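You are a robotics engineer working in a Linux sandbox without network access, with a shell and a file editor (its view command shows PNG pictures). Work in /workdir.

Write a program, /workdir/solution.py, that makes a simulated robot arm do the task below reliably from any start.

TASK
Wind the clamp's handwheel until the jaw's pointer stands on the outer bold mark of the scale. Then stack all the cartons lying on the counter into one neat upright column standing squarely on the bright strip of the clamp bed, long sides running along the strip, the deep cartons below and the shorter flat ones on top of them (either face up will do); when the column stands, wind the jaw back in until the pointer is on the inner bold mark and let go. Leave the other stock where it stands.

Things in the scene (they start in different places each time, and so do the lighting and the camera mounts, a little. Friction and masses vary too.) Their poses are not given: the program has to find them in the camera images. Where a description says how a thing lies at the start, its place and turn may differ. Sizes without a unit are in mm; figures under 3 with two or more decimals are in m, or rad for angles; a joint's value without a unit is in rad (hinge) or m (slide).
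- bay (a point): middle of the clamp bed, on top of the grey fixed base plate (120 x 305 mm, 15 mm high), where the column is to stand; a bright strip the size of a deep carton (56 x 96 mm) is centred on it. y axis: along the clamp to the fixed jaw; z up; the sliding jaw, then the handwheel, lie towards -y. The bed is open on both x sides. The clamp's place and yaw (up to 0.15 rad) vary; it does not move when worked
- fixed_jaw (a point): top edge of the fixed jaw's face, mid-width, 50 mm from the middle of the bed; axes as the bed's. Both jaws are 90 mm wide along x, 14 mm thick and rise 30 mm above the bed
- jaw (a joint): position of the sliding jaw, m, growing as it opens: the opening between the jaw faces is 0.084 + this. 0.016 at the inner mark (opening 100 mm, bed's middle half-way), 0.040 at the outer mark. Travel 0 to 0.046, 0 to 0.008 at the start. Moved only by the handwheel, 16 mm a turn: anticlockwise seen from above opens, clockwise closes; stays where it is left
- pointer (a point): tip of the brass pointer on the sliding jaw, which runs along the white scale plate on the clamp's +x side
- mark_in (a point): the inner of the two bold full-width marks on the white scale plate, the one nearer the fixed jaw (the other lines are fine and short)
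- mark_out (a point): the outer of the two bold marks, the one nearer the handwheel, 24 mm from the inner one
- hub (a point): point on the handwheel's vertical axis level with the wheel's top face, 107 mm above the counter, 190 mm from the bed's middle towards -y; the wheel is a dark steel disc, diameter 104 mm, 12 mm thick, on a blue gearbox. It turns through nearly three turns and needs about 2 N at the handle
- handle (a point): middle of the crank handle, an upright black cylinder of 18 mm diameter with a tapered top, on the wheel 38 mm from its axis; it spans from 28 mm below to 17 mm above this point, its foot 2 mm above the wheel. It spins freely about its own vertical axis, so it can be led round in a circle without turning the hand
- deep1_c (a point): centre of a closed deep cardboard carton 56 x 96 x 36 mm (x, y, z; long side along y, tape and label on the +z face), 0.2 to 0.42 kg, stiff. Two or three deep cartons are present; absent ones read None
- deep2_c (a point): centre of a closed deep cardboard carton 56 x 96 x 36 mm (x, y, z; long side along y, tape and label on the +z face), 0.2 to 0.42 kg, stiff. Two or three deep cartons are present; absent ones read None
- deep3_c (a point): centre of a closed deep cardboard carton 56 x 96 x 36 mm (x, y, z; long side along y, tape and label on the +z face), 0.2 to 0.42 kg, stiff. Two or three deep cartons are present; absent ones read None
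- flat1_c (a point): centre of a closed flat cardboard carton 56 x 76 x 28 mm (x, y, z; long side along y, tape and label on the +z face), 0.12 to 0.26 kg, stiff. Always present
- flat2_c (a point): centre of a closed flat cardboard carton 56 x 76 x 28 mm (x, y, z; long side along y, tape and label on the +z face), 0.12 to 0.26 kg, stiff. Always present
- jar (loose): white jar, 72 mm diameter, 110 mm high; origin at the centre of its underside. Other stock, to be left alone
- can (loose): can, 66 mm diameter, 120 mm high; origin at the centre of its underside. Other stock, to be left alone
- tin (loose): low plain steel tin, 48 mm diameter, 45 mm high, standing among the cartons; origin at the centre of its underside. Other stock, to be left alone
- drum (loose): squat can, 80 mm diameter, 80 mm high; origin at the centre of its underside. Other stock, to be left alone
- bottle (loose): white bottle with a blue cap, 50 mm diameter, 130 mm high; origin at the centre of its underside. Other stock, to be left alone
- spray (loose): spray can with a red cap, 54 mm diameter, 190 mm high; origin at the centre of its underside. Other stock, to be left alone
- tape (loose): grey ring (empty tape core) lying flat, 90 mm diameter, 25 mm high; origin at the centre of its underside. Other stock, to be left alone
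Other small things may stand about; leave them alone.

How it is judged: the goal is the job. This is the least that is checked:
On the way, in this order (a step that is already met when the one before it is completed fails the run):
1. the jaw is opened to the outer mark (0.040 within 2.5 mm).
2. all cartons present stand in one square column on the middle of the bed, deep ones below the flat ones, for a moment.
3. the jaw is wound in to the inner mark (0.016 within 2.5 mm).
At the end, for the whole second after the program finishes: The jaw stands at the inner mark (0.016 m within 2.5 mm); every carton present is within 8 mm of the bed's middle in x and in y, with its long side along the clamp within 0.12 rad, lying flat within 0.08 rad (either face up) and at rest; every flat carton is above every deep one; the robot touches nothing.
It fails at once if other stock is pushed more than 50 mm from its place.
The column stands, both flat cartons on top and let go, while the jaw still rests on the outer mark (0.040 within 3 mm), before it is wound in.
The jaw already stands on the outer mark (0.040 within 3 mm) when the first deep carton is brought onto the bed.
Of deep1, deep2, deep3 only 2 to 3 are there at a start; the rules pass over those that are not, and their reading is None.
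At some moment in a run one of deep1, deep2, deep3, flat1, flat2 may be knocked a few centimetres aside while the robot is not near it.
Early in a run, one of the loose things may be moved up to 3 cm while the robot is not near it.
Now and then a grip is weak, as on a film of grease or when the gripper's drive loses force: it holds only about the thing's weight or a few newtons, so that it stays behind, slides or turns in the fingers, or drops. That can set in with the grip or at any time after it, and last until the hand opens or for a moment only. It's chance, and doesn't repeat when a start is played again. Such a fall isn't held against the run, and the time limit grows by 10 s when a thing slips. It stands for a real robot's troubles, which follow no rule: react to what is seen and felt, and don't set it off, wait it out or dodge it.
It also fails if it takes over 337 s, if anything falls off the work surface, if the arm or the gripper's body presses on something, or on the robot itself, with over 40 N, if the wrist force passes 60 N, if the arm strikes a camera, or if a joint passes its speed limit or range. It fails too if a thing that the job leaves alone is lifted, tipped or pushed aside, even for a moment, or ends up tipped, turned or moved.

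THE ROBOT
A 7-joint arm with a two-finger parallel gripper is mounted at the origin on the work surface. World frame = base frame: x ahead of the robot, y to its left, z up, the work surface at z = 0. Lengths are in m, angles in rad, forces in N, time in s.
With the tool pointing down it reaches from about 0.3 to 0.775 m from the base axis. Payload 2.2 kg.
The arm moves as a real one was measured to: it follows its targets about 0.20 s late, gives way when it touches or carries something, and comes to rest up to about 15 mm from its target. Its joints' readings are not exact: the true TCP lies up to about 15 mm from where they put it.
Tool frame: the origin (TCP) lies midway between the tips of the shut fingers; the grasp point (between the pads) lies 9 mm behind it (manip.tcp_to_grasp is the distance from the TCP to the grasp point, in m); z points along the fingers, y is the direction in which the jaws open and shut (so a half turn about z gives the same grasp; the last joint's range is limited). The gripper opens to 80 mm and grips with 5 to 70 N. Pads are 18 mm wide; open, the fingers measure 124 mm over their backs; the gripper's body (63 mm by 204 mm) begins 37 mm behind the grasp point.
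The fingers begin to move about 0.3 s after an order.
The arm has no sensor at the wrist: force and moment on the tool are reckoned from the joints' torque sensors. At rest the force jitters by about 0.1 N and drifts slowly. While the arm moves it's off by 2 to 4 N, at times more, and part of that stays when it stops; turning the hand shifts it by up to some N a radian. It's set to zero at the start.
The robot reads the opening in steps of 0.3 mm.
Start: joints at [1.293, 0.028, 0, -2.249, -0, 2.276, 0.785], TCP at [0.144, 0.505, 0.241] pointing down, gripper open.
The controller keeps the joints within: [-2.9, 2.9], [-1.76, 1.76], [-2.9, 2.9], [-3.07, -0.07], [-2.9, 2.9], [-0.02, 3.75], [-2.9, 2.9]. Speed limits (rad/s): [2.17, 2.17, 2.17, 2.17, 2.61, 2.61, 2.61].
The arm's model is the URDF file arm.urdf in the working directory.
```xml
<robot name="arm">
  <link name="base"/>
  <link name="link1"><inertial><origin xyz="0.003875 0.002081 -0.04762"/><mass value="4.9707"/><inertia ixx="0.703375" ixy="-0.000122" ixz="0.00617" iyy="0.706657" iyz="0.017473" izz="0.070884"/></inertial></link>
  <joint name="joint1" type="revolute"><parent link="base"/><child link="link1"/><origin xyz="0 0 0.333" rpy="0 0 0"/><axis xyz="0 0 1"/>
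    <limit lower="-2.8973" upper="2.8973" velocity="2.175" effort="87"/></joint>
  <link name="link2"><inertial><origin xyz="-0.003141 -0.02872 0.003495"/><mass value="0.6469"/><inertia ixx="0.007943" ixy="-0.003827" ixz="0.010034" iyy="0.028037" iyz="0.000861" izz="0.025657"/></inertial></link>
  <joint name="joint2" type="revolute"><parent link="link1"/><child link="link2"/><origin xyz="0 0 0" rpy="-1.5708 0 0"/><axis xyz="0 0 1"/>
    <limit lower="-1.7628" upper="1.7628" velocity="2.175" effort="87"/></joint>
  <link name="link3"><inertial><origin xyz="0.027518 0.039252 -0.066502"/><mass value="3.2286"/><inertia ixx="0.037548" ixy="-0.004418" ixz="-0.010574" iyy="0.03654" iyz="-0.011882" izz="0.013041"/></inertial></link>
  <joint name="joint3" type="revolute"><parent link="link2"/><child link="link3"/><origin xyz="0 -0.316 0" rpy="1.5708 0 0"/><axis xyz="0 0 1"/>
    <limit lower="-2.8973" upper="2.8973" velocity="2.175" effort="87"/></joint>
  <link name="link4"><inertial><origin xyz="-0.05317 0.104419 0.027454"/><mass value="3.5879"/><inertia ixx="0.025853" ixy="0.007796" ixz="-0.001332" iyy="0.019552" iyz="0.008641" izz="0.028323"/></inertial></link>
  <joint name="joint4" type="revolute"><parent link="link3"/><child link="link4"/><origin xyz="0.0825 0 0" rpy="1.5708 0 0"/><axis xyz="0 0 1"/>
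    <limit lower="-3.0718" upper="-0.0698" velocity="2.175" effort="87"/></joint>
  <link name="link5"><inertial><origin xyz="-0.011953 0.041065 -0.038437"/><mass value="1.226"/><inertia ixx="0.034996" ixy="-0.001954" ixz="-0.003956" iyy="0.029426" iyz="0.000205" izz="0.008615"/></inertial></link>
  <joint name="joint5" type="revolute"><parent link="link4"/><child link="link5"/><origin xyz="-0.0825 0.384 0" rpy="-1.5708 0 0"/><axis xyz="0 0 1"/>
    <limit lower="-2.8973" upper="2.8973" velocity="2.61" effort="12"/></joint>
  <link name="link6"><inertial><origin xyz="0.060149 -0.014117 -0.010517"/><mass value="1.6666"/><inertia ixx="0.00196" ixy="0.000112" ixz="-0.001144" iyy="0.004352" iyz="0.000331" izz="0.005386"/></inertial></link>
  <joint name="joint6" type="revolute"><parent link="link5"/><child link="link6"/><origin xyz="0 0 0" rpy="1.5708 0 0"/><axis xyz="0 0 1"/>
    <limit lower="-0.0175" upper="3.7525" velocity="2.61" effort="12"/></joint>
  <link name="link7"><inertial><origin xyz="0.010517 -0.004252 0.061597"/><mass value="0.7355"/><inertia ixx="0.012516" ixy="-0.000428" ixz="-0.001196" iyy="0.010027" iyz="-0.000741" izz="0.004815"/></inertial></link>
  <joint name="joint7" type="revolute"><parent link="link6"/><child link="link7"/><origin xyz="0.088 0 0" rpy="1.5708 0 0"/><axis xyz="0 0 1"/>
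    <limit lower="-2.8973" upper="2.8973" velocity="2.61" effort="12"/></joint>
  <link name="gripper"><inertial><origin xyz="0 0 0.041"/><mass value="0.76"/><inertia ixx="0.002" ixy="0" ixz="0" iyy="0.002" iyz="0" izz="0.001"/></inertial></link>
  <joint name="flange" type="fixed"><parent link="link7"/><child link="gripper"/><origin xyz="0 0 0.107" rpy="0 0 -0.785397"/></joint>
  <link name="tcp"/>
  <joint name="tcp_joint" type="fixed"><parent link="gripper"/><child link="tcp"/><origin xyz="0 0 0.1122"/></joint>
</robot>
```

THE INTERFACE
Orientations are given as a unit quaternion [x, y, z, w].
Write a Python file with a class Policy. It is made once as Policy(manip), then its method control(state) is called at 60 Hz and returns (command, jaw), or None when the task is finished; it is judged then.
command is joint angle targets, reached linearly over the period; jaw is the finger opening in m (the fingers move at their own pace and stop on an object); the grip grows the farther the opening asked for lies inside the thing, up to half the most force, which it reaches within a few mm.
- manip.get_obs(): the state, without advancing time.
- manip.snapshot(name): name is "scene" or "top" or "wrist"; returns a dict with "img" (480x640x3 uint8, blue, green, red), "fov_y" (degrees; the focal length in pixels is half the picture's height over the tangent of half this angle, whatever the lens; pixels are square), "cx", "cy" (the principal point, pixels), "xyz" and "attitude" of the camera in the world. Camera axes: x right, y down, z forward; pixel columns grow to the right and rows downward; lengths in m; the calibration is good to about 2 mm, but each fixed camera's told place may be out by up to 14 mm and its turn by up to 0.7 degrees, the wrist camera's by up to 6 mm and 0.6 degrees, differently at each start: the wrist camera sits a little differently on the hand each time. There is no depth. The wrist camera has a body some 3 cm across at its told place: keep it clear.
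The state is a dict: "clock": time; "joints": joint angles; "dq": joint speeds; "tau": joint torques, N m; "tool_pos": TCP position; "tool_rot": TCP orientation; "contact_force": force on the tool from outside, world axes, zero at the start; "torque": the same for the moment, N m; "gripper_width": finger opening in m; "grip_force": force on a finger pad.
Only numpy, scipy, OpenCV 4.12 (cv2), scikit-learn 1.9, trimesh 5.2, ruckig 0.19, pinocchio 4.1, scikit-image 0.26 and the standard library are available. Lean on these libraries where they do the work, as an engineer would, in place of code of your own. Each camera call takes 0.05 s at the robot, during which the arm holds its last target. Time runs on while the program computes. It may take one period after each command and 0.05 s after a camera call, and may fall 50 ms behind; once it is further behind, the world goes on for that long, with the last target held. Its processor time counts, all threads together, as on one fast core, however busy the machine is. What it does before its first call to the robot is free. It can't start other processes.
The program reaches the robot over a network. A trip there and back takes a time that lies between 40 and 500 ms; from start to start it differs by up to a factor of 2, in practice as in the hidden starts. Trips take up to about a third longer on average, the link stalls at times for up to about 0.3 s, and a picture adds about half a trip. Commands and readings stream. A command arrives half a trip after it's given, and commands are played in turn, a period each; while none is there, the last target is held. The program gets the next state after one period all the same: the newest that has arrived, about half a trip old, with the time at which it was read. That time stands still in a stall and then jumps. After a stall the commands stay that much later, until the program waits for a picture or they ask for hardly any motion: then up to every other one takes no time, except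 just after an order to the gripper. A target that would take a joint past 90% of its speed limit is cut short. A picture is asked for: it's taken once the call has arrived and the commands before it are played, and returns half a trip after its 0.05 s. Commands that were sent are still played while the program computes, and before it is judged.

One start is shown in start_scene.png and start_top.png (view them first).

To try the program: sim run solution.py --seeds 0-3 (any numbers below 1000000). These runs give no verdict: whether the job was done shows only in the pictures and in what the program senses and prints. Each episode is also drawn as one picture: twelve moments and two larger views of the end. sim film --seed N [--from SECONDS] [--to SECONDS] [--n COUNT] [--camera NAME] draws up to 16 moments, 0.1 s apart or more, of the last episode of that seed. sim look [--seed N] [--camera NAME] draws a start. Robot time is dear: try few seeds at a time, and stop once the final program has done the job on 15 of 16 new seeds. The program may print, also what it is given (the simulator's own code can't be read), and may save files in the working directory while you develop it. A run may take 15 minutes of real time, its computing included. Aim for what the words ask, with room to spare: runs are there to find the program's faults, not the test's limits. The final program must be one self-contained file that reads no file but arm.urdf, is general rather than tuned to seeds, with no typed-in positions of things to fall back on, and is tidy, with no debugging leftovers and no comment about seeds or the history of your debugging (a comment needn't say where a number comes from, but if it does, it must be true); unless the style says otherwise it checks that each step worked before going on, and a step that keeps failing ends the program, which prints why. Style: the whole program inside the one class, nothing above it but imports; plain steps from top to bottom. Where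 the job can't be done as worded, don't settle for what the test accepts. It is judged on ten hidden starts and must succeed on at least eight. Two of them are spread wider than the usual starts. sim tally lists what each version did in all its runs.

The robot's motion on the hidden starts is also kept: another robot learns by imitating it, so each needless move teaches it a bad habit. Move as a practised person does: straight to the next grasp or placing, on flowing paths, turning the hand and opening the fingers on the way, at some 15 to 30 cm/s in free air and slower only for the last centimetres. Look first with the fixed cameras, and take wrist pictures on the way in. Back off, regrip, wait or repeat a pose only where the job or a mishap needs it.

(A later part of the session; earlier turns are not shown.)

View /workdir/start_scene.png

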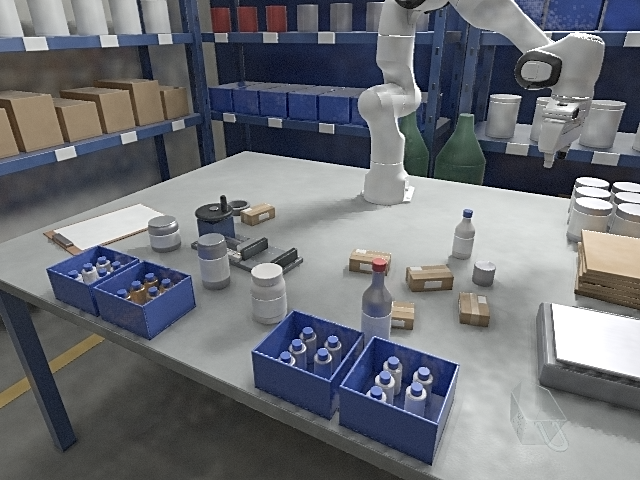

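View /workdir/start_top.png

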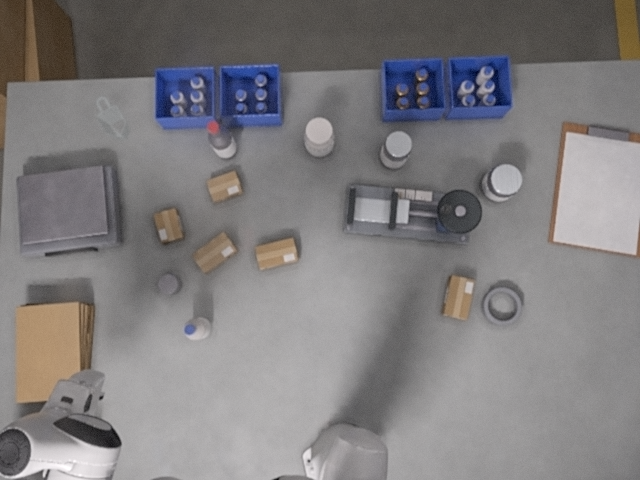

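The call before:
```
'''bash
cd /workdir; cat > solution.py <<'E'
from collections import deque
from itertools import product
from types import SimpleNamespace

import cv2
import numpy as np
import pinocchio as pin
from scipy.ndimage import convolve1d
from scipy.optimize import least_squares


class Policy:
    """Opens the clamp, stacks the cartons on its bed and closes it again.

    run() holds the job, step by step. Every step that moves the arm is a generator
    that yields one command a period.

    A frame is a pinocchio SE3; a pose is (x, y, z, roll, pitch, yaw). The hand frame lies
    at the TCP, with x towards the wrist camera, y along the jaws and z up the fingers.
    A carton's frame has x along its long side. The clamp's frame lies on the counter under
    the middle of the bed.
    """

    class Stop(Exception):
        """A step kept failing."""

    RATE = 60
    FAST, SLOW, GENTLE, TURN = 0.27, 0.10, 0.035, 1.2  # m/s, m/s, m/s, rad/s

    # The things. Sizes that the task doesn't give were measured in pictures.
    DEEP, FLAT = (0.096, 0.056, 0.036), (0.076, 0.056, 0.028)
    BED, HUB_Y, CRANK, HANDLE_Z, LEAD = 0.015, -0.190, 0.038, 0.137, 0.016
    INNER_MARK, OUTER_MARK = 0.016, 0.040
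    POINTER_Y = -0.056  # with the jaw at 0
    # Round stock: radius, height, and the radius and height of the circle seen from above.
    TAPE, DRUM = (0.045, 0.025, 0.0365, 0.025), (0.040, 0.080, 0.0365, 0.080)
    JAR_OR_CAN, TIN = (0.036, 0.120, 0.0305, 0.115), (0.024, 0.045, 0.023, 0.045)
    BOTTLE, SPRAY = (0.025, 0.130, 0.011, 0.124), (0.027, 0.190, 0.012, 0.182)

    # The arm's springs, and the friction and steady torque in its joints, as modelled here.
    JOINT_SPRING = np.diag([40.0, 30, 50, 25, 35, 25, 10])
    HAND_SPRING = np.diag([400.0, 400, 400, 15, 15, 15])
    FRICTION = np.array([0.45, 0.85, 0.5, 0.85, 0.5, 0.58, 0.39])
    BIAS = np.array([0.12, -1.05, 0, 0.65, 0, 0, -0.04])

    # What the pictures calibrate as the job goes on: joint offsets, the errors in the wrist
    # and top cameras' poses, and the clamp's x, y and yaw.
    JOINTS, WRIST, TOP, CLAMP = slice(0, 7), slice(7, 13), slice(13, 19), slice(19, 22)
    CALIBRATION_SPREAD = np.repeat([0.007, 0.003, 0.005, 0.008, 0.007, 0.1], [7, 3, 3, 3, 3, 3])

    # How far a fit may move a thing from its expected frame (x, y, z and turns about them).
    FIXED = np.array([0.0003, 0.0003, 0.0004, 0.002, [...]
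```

            boxes = np.vstack([boxes, np.r_[corners.mean(0), np.ptp(corners, axis=0) / 2]])
        span = np.linalg.norm((goal - self.pose) * [1, 1, 0, 0.1, 0.1, 0.1])
        poses = np.linspace(self.pose, goal, int(span / 0.03) + 3)
        heights = self.safe_heights(poses, points, margin, boxes)
        for _ in range(len(poses) ** 2):
            heights[1:-1] = np.maximum(heights[1:-1], (heights[:-2] + heights[2:]) / 2 + 0.0003)
        poses[:, 2] = heights
        return (yield from self.move([(pose, self.FAST) for pose in poses], stop, opening=opening))

    def rise(self, height):
        yield from self.move([(self.raised(self.pose, height), 0.15)])

    def move(self, path, stop=None, trim=True, opening=None):
        """Flow through (pose, speed) waypoints. Returns False if stop() cut the move short."""
        times, poses = [0.0], [self.pose]
        for pose, speed in path:
            step = pose - poses[-1]
            times.append(times[-1] + max(np.linalg.norm(step[:3]) / speed,
                                         np.linalg.norm(step[3:] * [2, 2, 1]) / self.TURN, 1e-4))
            poses.append(pose)
        ticks = np.linspace(0, times[-1], int(times[-1] * self.RATE) + 2)
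        samples = self.smooth(np.array([np.interp(ticks, times, p) for p in zip(*poses)]).T, 26)
        for i, pose in enumerate(samples):
            if opening and i == len(samples) // 2:
                self.opening = opening
            yield self.command(pose, trim)
            if stop and stop():
                return False
        return True

    def settle(self, tolerance):
        """Give the hand a moment to line up sideways with its target, if it hasn't yet."""
        for _ in range(int(1.5 * self.RATE)):
            error = self.hand_frame(self.state["joints"]).translation - self.pose[:3]
            if np.linalg.norm(error * [0.6, 1, 0.15]) < tolerance:
                return
            yield self.command(self.pose)

    def bump_guard(self, limit):
        """A test for whether the force on the hand has changed by more than limit since now."""
        start = self.force.copy()
        return lambda: np.linalg.norm(self.force - start) > limit

    def command(self, pose, trim=True):
        """One period's command for a hand pose, making up for friction, load and droop."""
        self.pose = pose
        self.recent.append(pose)
        fresh, self.clock = self.state["clock"] > self.clock, self.state["clock"]
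        past = np.array(self.recent)
        weight = np.array([1, 1, 1, 0.1, 0.1, 0.1])
        if np.linalg.norm(np.ptp(past, axis=0) * weight) > 0.07:
            self.trim *= 0.98
        elif trim and fresh and len(past) > 12:
            # The arm runs late, so its error is taken to the nearest of the recent targets.
            errors = past[:-12] - self.pose_of(self.hand_frame(self.state["joints"]), pose[5])
            error = errors[np.linalg.norm(errors * weight, axis=1).argmin()]
            self.trim = np.clip(self.trim + 1.6 / self.RATE * error,
                                *np.outer([-1, 1], np.repeat([0.01, 0.04], 3)))
        q = self.solve(pose + self.trim, self.q, 2)
        self.drag = np.clip(self.drag + (q - self.q) / 0.0015, -1, 1)
        self.q = q
        jacobian = pin.computeFrameJacobian(self.model, self.data, q, self.flange,
                                            pin.LOCAL_WORLD_ALIGNED)
        spring = jacobian.T @ self.HAND_SPRING @ jacobian + self.JOINT_SPRING
        torque = self.BIAS + self.FRICTION * self.drag + jacobian[2] * self.load
        self.assist += 0.25 * (np.linalg.solve(spring, torque) - self.assist)
        return np.clip(q + self.assist, self.model.lowerPositionLimit + 0.03,
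                       self.model.upperPositionLimit - 0.03), self.opening

    def solve(self, pose, q, steps):
        """Joint readings that put the hand at a pose, with little twist in the arm."""
        goal = self.frame_of(pose)
        twist = np.array([0, 0, 1e-4, 0, 3e-5, 0, 0])
        for _ in range(steps):
            hand = self.hand_frame(q)
            error = np.r_[goal.translation - hand.translation,
                          pin.log3(goal.rotation @ hand.rotation.T)]
            jacobian = pin.computeFrameJacobian(self.model, self.data,
                                                q + self.calibration[self.JOINTS], self.tcp,
                                                pin.LOCAL_WORLD_ALIGNED)
            step = np.linalg.solve(jacobian.T @ jacobian + np.diag(twist + 1e-4),
                                   jacobian.T @ error - twist * q)
            q = q + step / max(1, np.abs(step).max() / 0.5)
        return q

    @staticmethod
    def smooth(samples, ticks):
        """Round off a path's start, corners and end over about that many periods."""
        window = np.hanning(ticks + 1)
        padded = np.pad(samples, [(ticks // 2 - 2, ticks // 2)] + [(0, 0)] * (samples.ndim - 1),
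                        mode="edge")
        return convolve1d(padded, window / window.sum(), axis=0, mode="nearest")

    # ------------------------------------------------------------------ the top camera

    def find_clamp(self, top):
        """The handwheel is the best large circle; the jaws and the scale give the yaw."""
        grid, score = self.circle_scores(top, (0.5, 0.0), (0.3, 0.55), 0.103, [0.051, 0.012])
        hub = grid[np.unravel_index(score.argmax(), score.shape)]

        def placed(yaw):
            return np.r_[hub - self.HUB_Y * np.array([-np.sin(yaw), np.cos(yaw)]), yaw]

        def match(yaw):
            self.calibration[self.CLAMP] = placed(yaw)
            view = self.camera(top).actInv(self.clamp_frame())
            return self.contrast(top.light, *self.edge_pixels(top, view, self.clamp_outline(top)))

        self.calibration[self.CLAMP] = placed(max(np.arange(-0.4, 0.4, 0.02), key=match))
        _, support = self.fit(top, top.light, self.clamp_outline(top), self.clamp_frame,
                              self.FIXED, learn_above=0.4)
        if support < 0.4:
            raise self.Stop("the clamp can't be found")

    def find_cartons(self, top):
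        for blob in self.cardboard_blobs(top, []):
            fits = [(*self.fit_blob(top, blob, size, [], False), size)
                    for size in (self.DEEP, self.FLAT)]
            frame, support, size = max(fits, key=lambda fit: fit[1])
            if support > 0.65:
                self.loose.append(SimpleNamespace(number=len(self.loose), frame=frame, size=size,
                                                  lost=False))
        sizes = [carton.size for carton in self.loose]
        deep, flat = sizes.count(self.DEEP), sizes.count(self.FLAT)
        if deep not in (2, 3) or flat != 2:
            raise self.Stop(f"{deep} deep and {flat} flat cartons are seen, which can't be right")

    def find_stock(self, top):
        """Find the blue bins, then each round thing where nothing else is known to stand."""
        grid, _ = self.counter_grid(top, (0.55, 0.0), (0.37, 0.58), 0)
        taken = np.zeros(grid.shape[:2], np.uint8)

        def take(points):
            cells = (points[:, :2] - grid[0, 0]) / (grid[1, 1] - grid[0, 0])
            cv2.fillConvexPoly(taken, cv2.convexHull(cells[:, ::-1].astype(np.int32)), 1)

        blue = (top.blue > 0.5).astype(np.uint8)
        for contour in cv2.findContours(blue, cv2.RETR_EXTERNAL, cv2.CHAIN_APPROX_NONE)[0]:
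            if cv2.contourArea(contour) > 1500:
                rim = self.on_plane(top, contour[::8, 0], 0.01)
                self.bins.append(rim + [0, 0, 0.09])
                take(rim)
        plate, size = self.clamp_boxes()[-1]
        take(self.moved(self.clamp_frame() * plate, self.CORNERS * size))
        for carton in self.loose:
            take(self.moved(carton.frame, self.CORNERS * carton.size))
        for kind in (self.SPRAY, self.BOTTLE, self.TAPE, self.DRUM, self.JAR_OR_CAN,
                     self.JAR_OR_CAN, self.TIN):
            _, score = self.stock_scores(top, kind, (0.55, 0.0), (0.37, 0.58))
            score[taken > 0] = 0
            if score.max() > 0.4:
                xy = grid[np.unravel_index(score.argmax(), score.shape)].astype(float)
                self.stock.append(SimpleNamespace(kind=kind, xy=xy, score=score.max()))
                take(self.circle(np.r_[xy, 0], kind[0] + 0.015, 16))

    def survey(self, top, in_hand=None):
        """Follow up things that have been moved. What the arm hides stays as it was known."""
        for thing in self.stock:
            grid, score = self.stock_scores(top, thing.kind, thing.xy, (0.09, 0.09))
            distance = np.linalg.norm(grid - thing.xy, axis=2)
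            score = np.where(distance < 0.042, score - 2 * distance, 0)
            if score.max() > 0.8 * thing.score:
                thing.xy = grid[np.unravel_index(score.argmax(), score.shape)].astype(float)
        missing = []
        for carton in self.loose:
            if carton is not in_hand and (carton.lost or not self.over_bed(carton)):
                frame, support = self.fit_box(top, carton.frame, carton.size, self.LYING, [], 0.008)
                if support > 0.8 and not carton.lost:
                    carton.frame = frame
                else:
                    missing.append(carton)
        for carton in missing:
            known = [c for c in self.loose + self.column if c is not carton and not c.lost]
            for blob in self.cardboard_blobs(top, known):
                way = self.on_plane(top, blob.mean(0), 0.02) - carton.frame.translation
                if carton.lost or np.linalg.norm(way) < 0.1:
                    frame, support = self.fit_blob(top, blob, carton.size, known, carton.lost)
                    if support > (0.7 if carton.lost else 0.85):
                        carton.frame, carton.lost = frame, False

    def stock_scores(self, picture, kind, centre, extent):
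        """How well a round thing matches at each place: by its coloured cap, or by its rims."""
        radius, _, ring, height = kind
        if kind in (self.BOTTLE, self.SPRAY):
            grid, pixels = self.counter_grid(picture, centre, extent, height)
            colour = self.sample(picture.blue if kind == self.BOTTLE else picture.red, pixels)
            return grid, cv2.GaussianBlur(colour, (0, 0), 3)
        rings = [ring, radius] if kind == self.TAPE else [ring]
        return self.circle_scores(picture, centre, extent, height, rings)

    def circle_scores(self, picture, centre, extent, height, radii):
        """For each place, how well the edges at that height follow circles about it (up to 1)."""
        grid, pixels = self.counter_grid(picture, centre, extent, height)
        light = cv2.GaussianBlur(self.sample(picture.light, pixels), (0, 0), 0.6)
        gx, gy = cv2.Sobel(light, -1, 0, 1), cv2.Sobel(light, -1, 1, 0)
        strength = gx * gx + gy * gy + 0.3
        x, y = np.mgrid[-28:29, -28:29] * 0.002
        ring = sum(np.exp(-0.5 * ((np.hypot(x, y) - r) / 0.0012) ** 2) for r in radii)
        ring = ring / ring.sum() * np.exp(2j * np.arctan2(y, x))
        return grid, (cv2.filter2D((gx * gx - gy * gy) / strength, -1, ring.real.copy())
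                      + cv2.filter2D(2 * gx * gy / strength, -1, ring.imag.copy()))

    def counter_grid(self, picture, centre, extent, height):
        """A 2 mm grid of places, and their pixels at a height above the counter."""
        x, y = np.meshgrid(*[c + np.arange(-e, e, 0.002) for c, e in zip(centre, extent)],
                           indexing="ij")
        grid = np.dstack([x, y]).astype(np.float32)
        view = self.camera(picture).inverse()
        lens = np.array([[picture.focal, 0, picture.centre[0]],
                         [0, picture.focal, picture.centre[1]], [0, 0, 1]])
        plane = np.c_[view.rotation[:, :2], view.act(np.array([0.0, 0.0, height]))]
        return grid, cv2.perspectiveTransform(grid, lens @ plane)

    # ------------------------------------------------------------------ the wrist camera

    def see_fingers(self, picture):
        """Learn where the camera sits on the hand from the outline of the black pads."""
        if self.fingers_seen:
            return
        parts = []
        for side in (-1, 1):
            y = side * (picture.width / 2 - 0.0007)
            tip = [(0.0075, y + side * 0.0025, 0), (0.0075, y + side * 0.009, 0)]
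            parts.append(self.outline(tip, (0.1, y, 0), 0.0004))
            for line in ([(0.0062, -0.0002), (0.0035, 0)],
                         [(-0.002, -0.0005), (-0.0046, -0.0001), (-0.0072, 0.0021),
                          (-0.0078, 0.006)]):
                parts.append(self.outline([(x, y, z) for x, z in line], (0, 0, 0), 0.0006))
        _, support = self.fit(picture, picture.light, np.vstack(parts),
                              lambda calibration: self.hand_in(picture, calibration),
                              self.FIXED, search=(0.01, 0.008, 0.006), learn_above=0.7)
        self.fingers_seen = support > 0.7

    def see_clamp(self, picture, search, cartons=()):
        """Refine the calibration on the clamp's edges. Returns whether they were found."""
        before = self.clamp_frame().translation.copy()
        outline = self.clamp_outline(picture, self.column + list(cartons))
        _, support = self.fit(picture, picture.light, outline, self.clamp_frame, self.FIXED,
                              search=(search, search, search / 3), learn_above=0.5)
        self.shift_things(self.clamp_frame().translation - before, before, np.inf)
        return support > 0.5

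    def read_pointer(self, picture):
        """Read the jaw's position from the brass pointer. Returns whether it was seen."""
        jaws = np.arange(-0.004, 0.05, 0.0002)
        x, y = np.meshgrid(np.linspace(0.038, 0.048, 12), self.POINTER_Y - jaws)
        points = np.dstack([x, y, np.full_like(x, 0.028)])
        pixels = self.project(picture, self.camera(picture).actInv(self.clamp_frame()), points)
        brass = self.sample(picture.card, pixels).mean(1)
        brass = np.maximum(brass - np.median(brass), 0)
        peak = convolve1d(brass, np.ones(13) / 13)
        if peak.max() < 0.2:
            return False
        close = np.abs(jaws - jaws[peak.argmax()]) < 0.003
        self.jaw = np.average(jaws[close], weights=brass[close])
        return True

    def see_handle(self, picture):
        """Find the angle at which the handle's outline best follows the picture's edges."""
        view = self.camera(picture).actInv(self.clamp_frame())
        eye = view.inverse().translation
        light = cv2.GaussianBlur(picture.light, (0, 0), 1.2)
        gradient = np.dstack([cv2.Sobel(light, -1, 1, 0), cv2.Sobel(light, -1, 0, 1)])

        def match(angle):
            top = np.array([self.CRANK * np.cos(angle), self.HUB_Y + self.CRANK * np.sin(angle),
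                            0.154])
            side = np.array([top[1] - eye[1], eye[0] - top[0], 0])
            side *= 0.009 / np.linalg.norm(side)
            rim = self.circle(top, 0.006, 32)
            flanks = np.array([top + s * side - [0, 0, drop] for s in (-1, 1)
                               for drop in np.linspace(0.01, 0.044, 16)])
            along = np.vstack([np.cross([0, 0, 1], rim - top) / 0.006, np.tile([0, 0, 1], (32, 1))])
            outline = np.c_[np.vstack([rim, flanks]), along, np.zeros((64, 3))]
            pixels, normals = self.edge_pixels(picture, view, outline)
            slope = self.sample(gradient, pixels[None])[0]
            across, total = (slope * normals).sum(1) ** 2, (slope ** 2).sum(1)
            return np.mean((2 * across - total) / (total + 0.5))

        if self.handle_angle is None:
            angles = np.arange(0, 2 * np.pi, 0.02)
        else:
            angles = self.handle_angle + np.arange(-0.3, 0.3, 0.02)
        self.handle_angle = max(angles, key=match)

    def see_carton(self, picture, carton):
        """Measure a loose carton, which may have moved or fallen. Returns whether it's found."""
        others = [c for c in self.loose + self.column if c is not carton and not c.lost]
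        before = carton.frame.translation.copy()
        on_counter = abs(before[2] - carton.size[2] / 2) < 0.004
        if not carton.lost:
            frame, support = self.fit_box(picture, carton.frame, carton.size,
                                          self.LYING if on_counter else self.FREE, others, 0.02,
                                          learn_above=0.85 if on_counter else None)
            if support > 0.8:
                carton.frame = frame
                # A small difference is the top camera's error, shared by the things nearby.
                if np.linalg.norm(frame.translation - before) < 0.014:
                    self.shift_things(frame.translation - before, before, 0.3, carton)
                return True
        fits = [self.fit_blob(picture, blob, carton.size, others, True)
                for known in ([others] + [[c for c in others if c in self.loose]] * bool(self.column))
                for blob in self.cardboard_blobs(picture, known)]
        fits = [(frame, support) for frame, support in fits if support > 0.75 and all(
            np.linalg.norm(frame.translation - c.frame.translation) > 0.022 for c in others)]
        if fits:
            carton.frame = max(fits, key=lambda fit: fit[1])[0]
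        return bool(fits)

    def see_held(self, picture, carton, held):
        """The carton's frame in the hand as the picture shows it, or None."""
        hand = self.hand_in(picture, self.calibration)
        others = [c for c in self.loose + self.column if c is not carton]
        best, most = None, 0.6
        for lean, slide in product((0, 0.15, -0.15, 0.35, -0.35, 0.6, -0.6), (0, 0.008)):
            swing = self.frame_of([0, 0, 0.009, 0, lean, 0]) * self.shift(0, 0, -0.009 - slide)
            frame, support = self.fit_box(picture, hand * swing * held, carton.size, self.HELD,
                                          others, (0.006, 0.001, 0.004))
            if support > most:
                best, most = frame, support
            if most > 0.85:
                break
        if best is None:
            return None
        self.see_clamp(picture, 0.004, [SimpleNamespace(frame=best, size=carton.size)])
        return hand.actInv(best)

    def see_seated(self, picture, carton, level):
        """Whether a carton stands squarely at that level of the column."""
        seat = self.seat(carton, level)
        others = [c for c in self.loose + self.column if c is not carton and not c.lost]
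        frame, support = self.fit_box(picture, seat, carton.size, self.LYING, others, 0.006)
        error = np.abs(self.pose_of(seat.actInv(frame), 0.0))
        if support > 0.7 and np.all(error < [0.005, 0.005, 0.005, 0.05, 0.05, 0.07]):
            carton.frame = frame
            return True
        return False

    def shift_things(self, shift, centre, radius, without=None):
        """Apply a correction found at one place to what is known of the things around it."""
        def share(xy):
            return shift[:2] * np.exp(-(np.linalg.norm(xy - centre[:2]) / radius) ** 2)

        for thing in self.stock:
            thing.xy = thing.xy + share(thing.xy)
        for carton in self.loose:
            if carton is not without:
                carton.frame = self.shift(*share(carton.frame.translation[:2]), 0) * carton.frame

    # ------------------------------------------------------------------ fitting to pictures

    def picture(self, name):
        """Take a picture, and make maps of its brightness and of the colours that matter."""
        shot = self.manip.snapshot(name)
        state = self.manip.get_obs()
        told = pin.XYZQUATToSE3(np.r_[shot["xyz"], shot["attitude"]])
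        if name == "wrist" and self.mount is None:
            self.mount = self.hand_frame(state["joints"], np.zeros(22)).actInv(told)
        blue, green, red = cv2.split(cv2.GaussianBlur(shot["img"].astype(np.float32), (3, 3), 0.6))
        warmth = (red - blue) / (red + blue + 20)
        warmth -= np.clip(np.percentile(warmth[::8, ::8], 35), -0.03, 0.02)
        picture = SimpleNamespace(
            name=name, told=told, joints=np.array(state["joints"]), width=state["gripper_width"],
            focal=240 / np.tan(np.radians(shot["fov_y"]) / 2),
            centre=np.array([shot["cx"], shot["cy"]]),
            light=5 * cv2.log(blue + green + red + 60), card=np.clip(warmth / 0.17, 0, 1))
        if name == "top":
            picture.blue = np.clip(-warmth / 0.25, 0, 1)
            picture.red = np.clip(((red - green) / (red + green + 20) - 0.2) / 0.1, 0, 1)
        return picture

    def fit(self, picture, image, outline, place, spread, search=(0, 0, 0), learn_above=None):
        """Fit an outline to the edges of an image.

        place(calibration) is the outline's expected frame; it may move from there by about
        spread, after a coarse search along its axes. Returns the fitted frame and its support,
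        the share of the outline that lies on edges. If the support is over learn_above, the
        calibration is refined too.
        """
        def view(x):
            return self.camera(picture, x[:22]).actInv(place(x[:22]) * pin.exp6(x[22:]))

        prior = np.r_[self.calibration, np.zeros(6)]
        outline = outline[self.in_view(picture, self.moved(view(prior), outline[:, :3]))]
        if len(outline) < 20:
            return place(self.calibration), 0.0
        points, start = outline[:, :3], view(prior)

        # Coarse search, in steps of a few pixels.
        pixel = np.median(self.moved(start, points)[:, 2]) / picture.focal
        steps = pixel * (np.array([4, 4, 12]) if picture.name == "wrist" else np.full(3, 1.5))
        shifts = np.array(list(product(*[np.linspace(-r, r, 2 * int(np.ceil(r / s)) + 1)
                                         for r, s in zip(search, steps)])))
        few = outline[::len(outline) // 70 + 1]
        scores = self.contrast(image, self.project(picture, start, few[:, :3] + shifts[:, None]),
                               self.edge_pixels(picture, start, few)[1])
        current = start * self.shift(*shifts[scores.argmax()])

        # Gauss-Newton on the distances to the edges, looking ever less far for them.
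        free = np.arange(0 if learn_above else 22, 28)
        information = np.diag(np.r_[np.zeros(22), spread ** -2.0])
        information[:22, :22] = self.information
        information = information[np.ix_(free, free)]
        x = prior.copy()
        for reach in (12, 6, 3) if picture.name == "wrist" else (4, 3, 2):
            pixels, normals = self.edge_pixels(picture, current, outline)
            edges, found = self.find_edges(image, pixels, normals, reach)
            pixels = self.project(picture, view(x), points)
            gap = ((edges - pixels) * normals).sum(1)
            slope = np.array([((self.project(picture, view(x + dx), points) - pixels)
                               * normals).sum(1) for dx in 1e-5 * np.eye(28)[free]]).T / 1e-5
            weight = found / 2.0
            for scale in (reach, reach / 2, reach / 4, reach / 4):
                total = information + slope.T @ (weight[:, None] * slope)
                step = np.linalg.solve(total, slope.T @ (weight * gap)
                                       - information @ (x - prior)[free])
                miss = gap - slope @ step
                weight = found / 2.0 / (1 + (miss / scale) ** 2) ** 2
            x[free] += step
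            current = view(x)
        support = np.mean(found & (np.abs(miss) < (1.8 if picture.name == "wrist" else 1.0)))
        if learn_above and support > learn_above:
            self.calibration = x[:22]
            self.information = np.linalg.inv(np.linalg.inv(total)[:22, :22])
            change = self.pose_of(self.hand_frame(self.q), self.pose[5]) - self.trim - self.pose
            self.pose = self.pose + change
            self.recent = deque((pose + change for pose in self.recent), self.recent.maxlen)
        return place(x[:22]) * pin.exp6(x[22:]), support

    def fit_box(self, picture, frame, size, spread, others, search, learn_above=None):
        """Fit a carton's silhouette, leaving out where it overlaps the other cartons."""
        camera = self.camera(picture)
        outline = self.box_outline(frame.actInv(camera).translation, size, 0.002)
        for other in others:
            outline = outline[~self.in_line(camera.translation, self.moved(frame, outline[:, :3]),
                                            other.frame, np.add(other.size, 0.006), np.inf)]
        search = (search, search, 0) if np.isscalar(search) else search
        return self.fit(picture, picture.card, outline, lambda _: frame, spread, search,
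                        learn_above)

    def fit_blob(self, picture, blob, size, others, tumbled):
        """The frame and support of the carton that best explains a patch of cardboard colour.

        A carton that may have tumbled is tried on its side, on its end and aslant as well.
        """
        camera = self.camera(picture)
        directions = self.circle(np.zeros(3), 1, 24)[:, :2].T
        extent = (blob @ directions).max(0)
        ground = self.on_plane(picture, blob, 0.02)[:, :2].astype(np.float32)
        centre, (length, width), angle = cv2.minAreaRect(1000 * ground)
        yaw = np.radians(angle) + (np.pi / 2 if length < width else 0)
        starts = [(0, 0, 0)]
        if tumbled:
            starts += [(np.pi / 2, 0, 0), (np.pi / 2, 0, 1.2), (0, np.pi / 2, 0),
                       (0, np.pi / 2, np.pi / 2), (0, 0, 0.8), (0, 0, -0.8),
                       (0.5, 0, 0), (-0.5, 0, 0), (0, 0.4, 0), (0, -0.4, 0)]
        best = None, -1.0
        for roll, pitch, twist in starts:
            start = self.frame_of([centre[0] / 1000, centre[1] / 1000, 0.02, roll, pitch,
                                   yaw + twist])

            def frame_at(x):
                return pin.SE3(pin.exp3(x[3:]) @ start.rotation, start.translation + x[:3])

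            def misfit(x):
                corners = self.moved(frame_at(x), self.CORNERS * size)
                pixels = self.project(picture, camera.inverse(), corners)
                return np.r_[(pixels @ directions).max(0) - extent,
                             corners[:, 2].min() / 0.003, x[3:5] / 0.05]

            frame = frame_at(least_squares(misfit, np.zeros(6), x_scale=self.FREE, loss="soft_l1",
                                           f_scale=2, max_nfev=25, ftol=1e-3).x)
            spread = self.FREE if picture.name == "wrist" else self.LYING
            frame, support = self.fit_box(picture, frame, size, spread, others, 0.004)
            lowest = self.moved(frame, self.CORNERS * size)[:, 2].min()
            bed = np.linalg.norm((frame.translation - self.clamp_frame().translation)[:2]) < 0.07
            ceiling = 0.05 + bed * sum(c.size[2] for c in self.column)
            support *= -0.006 < lowest < ceiling
            if support > best[1] + 0.03:
                best = frame, support
            if support > 0.92:
                break
        return best

    def cardboard_blobs(self, picture, known):
        """Outlines of carton-sized cardboard patches within reach, the known cartons aside."""
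        mask = (picture.card > 0.5).astype(np.uint8)
        camera = self.camera(picture)
        for carton in known:
            view = camera.actInv(carton.frame)
            if view.translation[2] > 0.07:
                pixels = self.project(picture, view, self.CORNERS * np.add(carton.size, 0.008))
                cv2.fillConvexPoly(mask, cv2.convexHull(pixels.astype(np.int32)), 0)
        blobs = []
        for contour in cv2.findContours(mask, cv2.RETR_EXTERNAL, cv2.CHAIN_APPROX_SIMPLE)[0]:
            hull = cv2.convexHull(contour)
            if cv2.contourArea(contour) > max(120, 0.5 * cv2.contourArea(hull)):
                ground = self.on_plane(picture, hull[:, 0], 0.02)[:, :2]
                area = cv2.contourArea(ground.astype(np.float32))
                if (0.0012 < area < (0.012 if picture.name == "top" else 0.06)
                        and 0.22 < np.linalg.norm(ground.mean(0)) < 0.83):
                    blobs.append(hull[:, 0].astype(float))
        return blobs

    def find_edges(self, image, pixels, normals, reach):
        """The steepest nearby rise in the image along each normal, and whether there is one."""
        offsets = np.arange(-reach - 1.5, reach + 1.6, 0.5)
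        profile = self.sample(image, pixels[:, None] + offsets[:, None] * normals[:, None])
        rise, offsets = profile[:, 4:] - profile[:, :-4], offsets[2:-2]
        best = 1 + (rise * np.exp(-0.5 * (offsets / reach) ** 2))[:, 1:-1].argmax(1)
        left, peak, right = (rise[np.arange(len(rise)), best + i] for i in (-1, 0, 1))
        fine = np.clip(0.25 * (right - left) / np.maximum(2 * peak - left - right, 1e-6), -0.5, 0.5)
        return pixels + (offsets[best] + fine)[:, None] * normals, peak > 0.22

    def contrast(self, image, pixels, normals):
        """How clearly the image rises across an outline, from -1 to 1."""
        pixels = pixels.reshape(-1, *normals.shape)
        rise = self.sample(image, pixels + 3 * normals) - self.sample(image, pixels - 3 * normals)
        return np.clip(rise, -1, 1).mean(1)

    def edge_pixels(self, picture, view, outline):
        """An outline's pixels, and its normals in the picture, which point to the bright side."""
        points = outline[:, :3]
        pixels = self.project(picture, view, points)
        along = self.project(picture, view, points + 1e-4 * outline[:, 3:6]) - pixels
        bright = self.project(picture, view, points + 1e-3 * outline[:, 6:]) - pixels
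        normals = along[:, ::-1] * [1, -1] / (np.linalg.norm(along, axis=1)[:, None] + 1e-12)
        return pixels, np.where((normals * bright).sum(1)[:, None] < 0, -normals, normals)

    def in_view(self, picture, points):
        """Which of the points, given in the camera's frame, show and aren't behind a finger."""
        pixels = self.project(picture, pin.SE3.Identity(), points)
        shown = (points[:, 2] > 0.02) & np.all((pixels > 5) & (pixels < [635, 475]), axis=1)
        if picture.name == "wrist" and self.fingers_seen:
            hand = self.camera(picture).actInv(self.hand_in(picture, self.calibration))
            for box in self.hand_boxes(picture.width)[3:]:
                shown &= ~self.in_line(np.zeros(3), points, hand * self.shift(*box[:3]),
                                       2 * box[3:] + 0.005, np.inf)
        return shown

    def in_line(self, eye, points, frame, size, depth):
        """Which sight lines from the eye meet a box within depth times their point's distance."""
        origin = frame.actInv(eye)
        rays = self.moved(frame.inverse(), points) - origin + 1e-12
        low, high = (-np.divide(size, 2) - origin) / rays, (np.divide(size, 2) - origin) / rays
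        enter, leave = np.minimum(low, high).max(1), np.maximum(low, high).min(1)
        return (enter < leave) & (leave > 0) & (enter < depth)

    def project(self, picture, view, points):
        seen = self.moved(view, points)
        return seen[..., :2] / seen[..., 2:] * picture.focal + picture.centre

    def on_plane(self, picture, pixels, height):
        camera = self.camera(picture)
        rays = np.insert((pixels - picture.centre) / picture.focal, 2, 1, axis=-1)
        rays = rays @ camera.rotation.T
        return camera.translation + rays * (height - camera.translation[2]) / rays[..., 2:]

    @staticmethod
    def sample(image, pixels):
        return cv2.remap(image, pixels.astype(np.float32), None, cv2.INTER_LINEAR,
                         borderMode=cv2.BORDER_REPLICATE)

    # ------------------------------------------------------------------ shapes

    def clamp_boxes(self):
        """Fixed jaw, sliding jaw, its block and the base plate: (frame on the clamp, size)."""
        return [(self.shift(0, 0.057, 0.030), (0.090, 0.014, 0.030)),
                (self.shift(0, -0.041 - self.jaw, 0.030), (0.090, 0.014, 0.030)),
                (self.shift(0, -0.062 - self.jaw, 0.027), (0.056, 0.028, 0.024)),
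                (self.shift(0, -0.0805, 0.0075), (0.120, 0.305, 0.015))]

    def clamp_outline(self, picture, cartons=()):
        """The clamp's clear edges as a camera sees them, less what the cartons hide."""
        clamp = self.clamp_frame()
        eye = clamp.actInv(self.camera(picture)).translation
        parts = [self.outline([(x, 0.046, self.BED), (x, -0.03, self.BED)], (0, 0, self.BED))
                 for x in (-0.028, 0.028)]
        scale = [(0.058, -0.05), (0.058, -0.138), (0.036, -0.138), (0.036, -0.05)]
        parts.append(self.outline([(x, y, 0.025) for x, y in scale], (0.047, -0.09, 0.025)))
        for mark, side in product((self.INNER_MARK, self.OUTER_MARK), (-1, 1)):
            y = self.POINTER_Y - mark + side * 0.001
            if abs(mark - self.jaw) > 0.006 and picture.name == "wrist":
                parts.append(self.outline([(0.038, y, 0.025), (0.056, y, 0.025)],
                                          (0.047, y + side * 0.05, 0.025), 0.002))
        frame, size = self.clamp_boxes()[0]
        jaw = self.box_outline(frame.actInv(eye), size, 0.003)
        parts.append(np.c_[jaw[:, :3] + frame.translation, jaw[:, 3:6], -jaw[:, 6:]])
        outline = np.vstack(parts)
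        solids = [(frame, np.add(size, 0.006)) for frame, size in self.clamp_boxes()[1:3]]
        solids += [(frame, np.subtract(size, 0.002)),
                   (self.shift(0, self.HUB_Y, 0.101), (0.098, 0.098, 0.012))]
        for frame, size in solids:
            outline = outline[~self.in_line(eye, outline[:, :3], frame, size, 1)]

        # The dark wheel and its bright cap; the wheel's lower rim shows on the near side.
        out = self.circle(np.zeros(3), 1, 60)
        along, hub = np.cross([0, 0, 1], out), np.array([0, self.HUB_Y, 0.107])
        rim = hub + 0.052 * out
        rim[:, 2] -= np.where(((eye - rim) * out).sum(1) > 0, 0.010, 0.002)
        cap = np.c_[hub + 0.012 * out + [0, 0, 0.003], along, -out]
        outline = np.vstack([outline, np.c_[rim, along, out], cap[::2]])
        for carton in cartons:
            outline = outline[~self.in_line(eye, outline[:, :3], clamp.actInv(carton.frame),
                                            np.add(carton.size, 0.006), np.inf)]
        return outline

    def box_outline(self, eye, size, step):
        """The silhouette of a bright box at the origin, as seen from the eye."""
        half, parts = np.divide(size, 2), []
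        for axis, first, second in product(range(3), (-1, 1), (-1, 1)):
            b, c = (axis + 1) % 3, (axis + 2) % 3
            if (first * eye[b] > half[b]) != (second * eye[c] > half[c]):
                ends = np.roll([[-1, first, second], [1, first, second]], axis, axis=1) * half
                parts.append(self.outline(ends, (0, 0, 0), step))
        return np.vstack(parts) if parts else np.zeros((0, 9))

    @staticmethod
    def outline(corners, bright, step=0.004):
        """Rows of (point, direction, way to the bright side) along a line through the corners."""
        corners, rows = np.asarray(corners, float), []
        for a, b in zip(corners, corners[1:]):
            length = np.linalg.norm(b - a)
            count = int(length / step) + 1
            points = a + np.outer((np.arange(count) + 0.5) / count, b - a)
            rows.append(np.hstack([points, np.tile((b - a) / length, (count, 1)), bright - points]))
        return np.vstack(rows)

    @staticmethod
    def circle(centre, radius, count):
        angles = np.arange(count) * 2 * np.pi / count
        return centre + radius * np.c_[np.cos(angles), np.sin(angles), np.zeros(count)]

    # ------------------------------------------------------------------ frames

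    def hand_frame(self, joints, calibration=None):
        calibration = self.calibration if calibration is None else calibration
        pin.framesForwardKinematics(self.model, self.data, joints + calibration[self.JOINTS])
        return self.data.oMf[self.tcp] * self.FLIP

    def hand_in(self, picture, calibration):
        """The hand's frame at the moment a wrist picture was taken."""
        as_read = self.hand_frame(picture.joints, np.zeros(22))
        return (self.hand_frame(picture.joints, calibration)
                * as_read.actInv(picture.told) * self.mount.inverse())

    def camera(self, picture, calibration=None):
        calibration = self.calibration if calibration is None else calibration
        if picture.name == "top":
            return picture.told * pin.exp6(calibration[self.TOP])
        return self.hand_in(picture, calibration) * self.mount * pin.exp6(calibration[self.WRIST])

    def clamp_frame(self, calibration=None):
        x, y, yaw = (self.calibration if calibration is None else calibration)[self.CLAMP]
        return self.frame_of([x, y, 0, 0, 0, yaw])

    def handle_point(self, angle):
        """Where the TCP is when it holds the handle at that angle."""
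        return self.clamp_frame().act(np.array([
            self.CRANK * np.cos(angle), self.HUB_Y + self.CRANK * np.sin(angle),
            self.HANDLE_Z - self.manip.tcp_to_grasp - 0.003]))

    def seat(self, carton, level, rise=0.0, back=0.0):
        """A carton's frame at a level of the column, raised and drawn back from the fixed jaw."""
        height = self.BED + sum(c.size[2] for c in self.column[:level]) + carton.size[2] / 2
        return self.clamp_frame() * self.shift(0, -back, height + rise) * self.turn(np.pi / 2)

    def over_bed(self, carton):
        x, y, _ = self.clamp_frame().actInv(carton.frame.translation)
        return abs(x) < 0.045 and abs(y) < 0.06

    @staticmethod
    def lies_flat(carton):
        return np.abs(carton.frame.rotation[2]).argmax() == 2

    @staticmethod
    def upright(carton):
        """A carton's frame and size with z up and y across its narrower side, however it lies."""
        up = np.abs(carton.frame.rotation[2]).argmax()
        order = [axis for axis in range(3) if axis != up] + [up]
        x, _, z = carton.frame.rotation.T[order]
        z = z * np.sign(z[2])
        return (pin.SE3(np.c_[x, np.cross(z, x), z], carton.frame.translation),
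                np.take(carton.size, order))

    @staticmethod
    def facing(frame, like):
        """Of a box's four equivalent frames, the one turned most like another."""
        turns = [frame.rotation * signs
                 for signs in ((1, 1, 1), (1, -1, -1), (-1, 1, -1), (-1, -1, 1))]
        return pin.SE3(max(turns, key=lambda turn: np.sum(turn * like.rotation)), frame.translation)

    @staticmethod
    def mid_yaw(frame):
        """The hand's yaw at a place when the last joint is in the middle of its range."""
        return np.arctan2(frame.translation[1], frame.translation[0]) + np.pi / 4

    @staticmethod
    def pose_of(frame, near_yaw):
        roll, pitch, yaw = pin.rpy.matrixToRpy(frame.rotation)
        yaw = near_yaw + (yaw - near_yaw + np.pi) % (2 * np.pi) - np.pi
        return np.r_[frame.translation, roll, pitch, yaw]

    @staticmethod
    def frame_of(pose):
        pose = np.asarray(pose, float)
        return pin.SE3(pin.rpy.rpyToMatrix(*pose[3:]), pose[:3].copy())

    @staticmethod
    def raised(pose, height):
        return pose + np.array([0, 0, height, 0, 0, 0])

    def shift(self, x, y, z):
        return self.frame_of([x, y, z, 0, 0, 0])

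    def turn(self, yaw):
        return self.frame_of([0, 0, 0, 0, 0, yaw])
E
cat > off.py <<'E'
from u import *
import time, solution, pinocchio as pin
class M:
    tcp_to_grasp=.0088
    def __init__(s,d): s.d=d
    def snapshot(s,n): return s.d[n]
    def get_obs(s): return s.d['st']
class P(solution.Policy):
    def fit(s,pic,im,ol,*a,**k):
        r=super().fit(pic,im,ol,*a,**k); s.sup.append(round(float(r[1]),2)); s.last=(pic,im,ol,r[0]); return r
def mk(d):
    p=P(M(d)); p.sup=[]; p.state=d['st']; p.look_around(); return p
if __name__=='__main__':
  o=[];W=[]
  for i in range(15):
    d=load(f'data/s{i}.pkl'); t=time.process_time(); p=mk(d); print(i,'t%.2f'%(time.process_time()-t),p.sup,p.calibration[19:],p.calibration[7:13]*1e3,np.round([s.score for s in p.stock],2)); W.append(p.calibration[7:13])
    p.jaw=.04; p.handle_angle=np.pi
    for c in p.loose:
        t=time.process_time(); pl=p.plan_grasp(c); t=time.process_time()-t
        if pl.room<.015 or abs(pl.pick[4])>.05 or np.linalg.norm((pl.pick[:3]-c.frame.translation)[:2])>.003: print('    ',c.size[0],pl.pick.round(3),'sh %.3f'%np.linalg.norm((pl.pick[:3]-c.frame.translation)[:2]),'room %.4f'%pl.room,pl.opening,'place %.2f'%pl.place[5],'t%.2f'%t)
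    top=p.picture('top'); im=cv2.resize(d['top']['img'],None,fx=1.33,fy=1.33)
    for u in p.project(top,p.camera(top).inverse(),p.obstacles()): cv2.circle(im,tuple(np.round((u+.5)*1.33-.5).astype(int)),0,(0,255,0))
    o.append(im[93:493,120:758])
  print(np.mean(W,0)*1e3,np.std(W,0)*1e3)
  cv2.imwrite('m.png',np.vstack([np.hstack(o[3*r:3*r+3]) for r in range(5)]))
E
OMP_NUM_THREADS=1 python off.py
```

View /workdir/m.png

```text
Traceback (most recent call last):
  File "/workdir/off.py", line 16, in <module>
    d=load(f'data/s{i}.pkl'); t=time.process_time(); p=mk(d); print(i,'t%.2f'%(time.process_time()-t),p.sup,p.calibration[19:],p.calibration[7:13]*1e3,np.round([s.score for s in p.stock],2)); W.append(p.calibration[7:13])
                                                       ~~^^^
  File "/workdir/off.py", line 12, in mk
    p=P(M(d)); p.sup=[]; p.state=d['st']; p.look_around(); return p
                                          ~~~~~~~~~~~~~^^
  File "/workdir/solution.py", line 101, in look_around
    self.find_clamp(top)
    ~~~~~~~~~~~~~~~^^^^^
  File "/workdir/solution.py", line 574, in find_clamp
    self.calibration[self.CLAMP] = placed(max(np.arange(-0.4, 0.4, 0.02), key=match))
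                                          ~~~^^^^^^^^^^^^^^^^^^^^^^^^^^^^^^^^^^^^^^^
  File "/workdir/solution.py", line 572, in match
    return self.contrast(top.light, *self.edge_pixels(top, view, self.clamp_outline(top)))
                                                                 ~~~~~~~~~~~~~~~~~~^^^^^
  File "/workdir/solution.py", line 1059, in clamp_outline
    outline = outline[~self.in_line(eye, outline[:, :3], frame, size, 1)]
                       ~~~~~~~~~~~~^^^^^^^^^^^^^^^^^^^^^^^^^^^^^^^^^^^^^
  File "/workdir/solution.py", line 1009, in in_line
    rays = self.moved(frame.inverse(), points) - origin + 1e-12
           ^^^^^^^^^^
AttributeError: 'P' object has no attribute 'moved'. Did you mean: 'move'?
```

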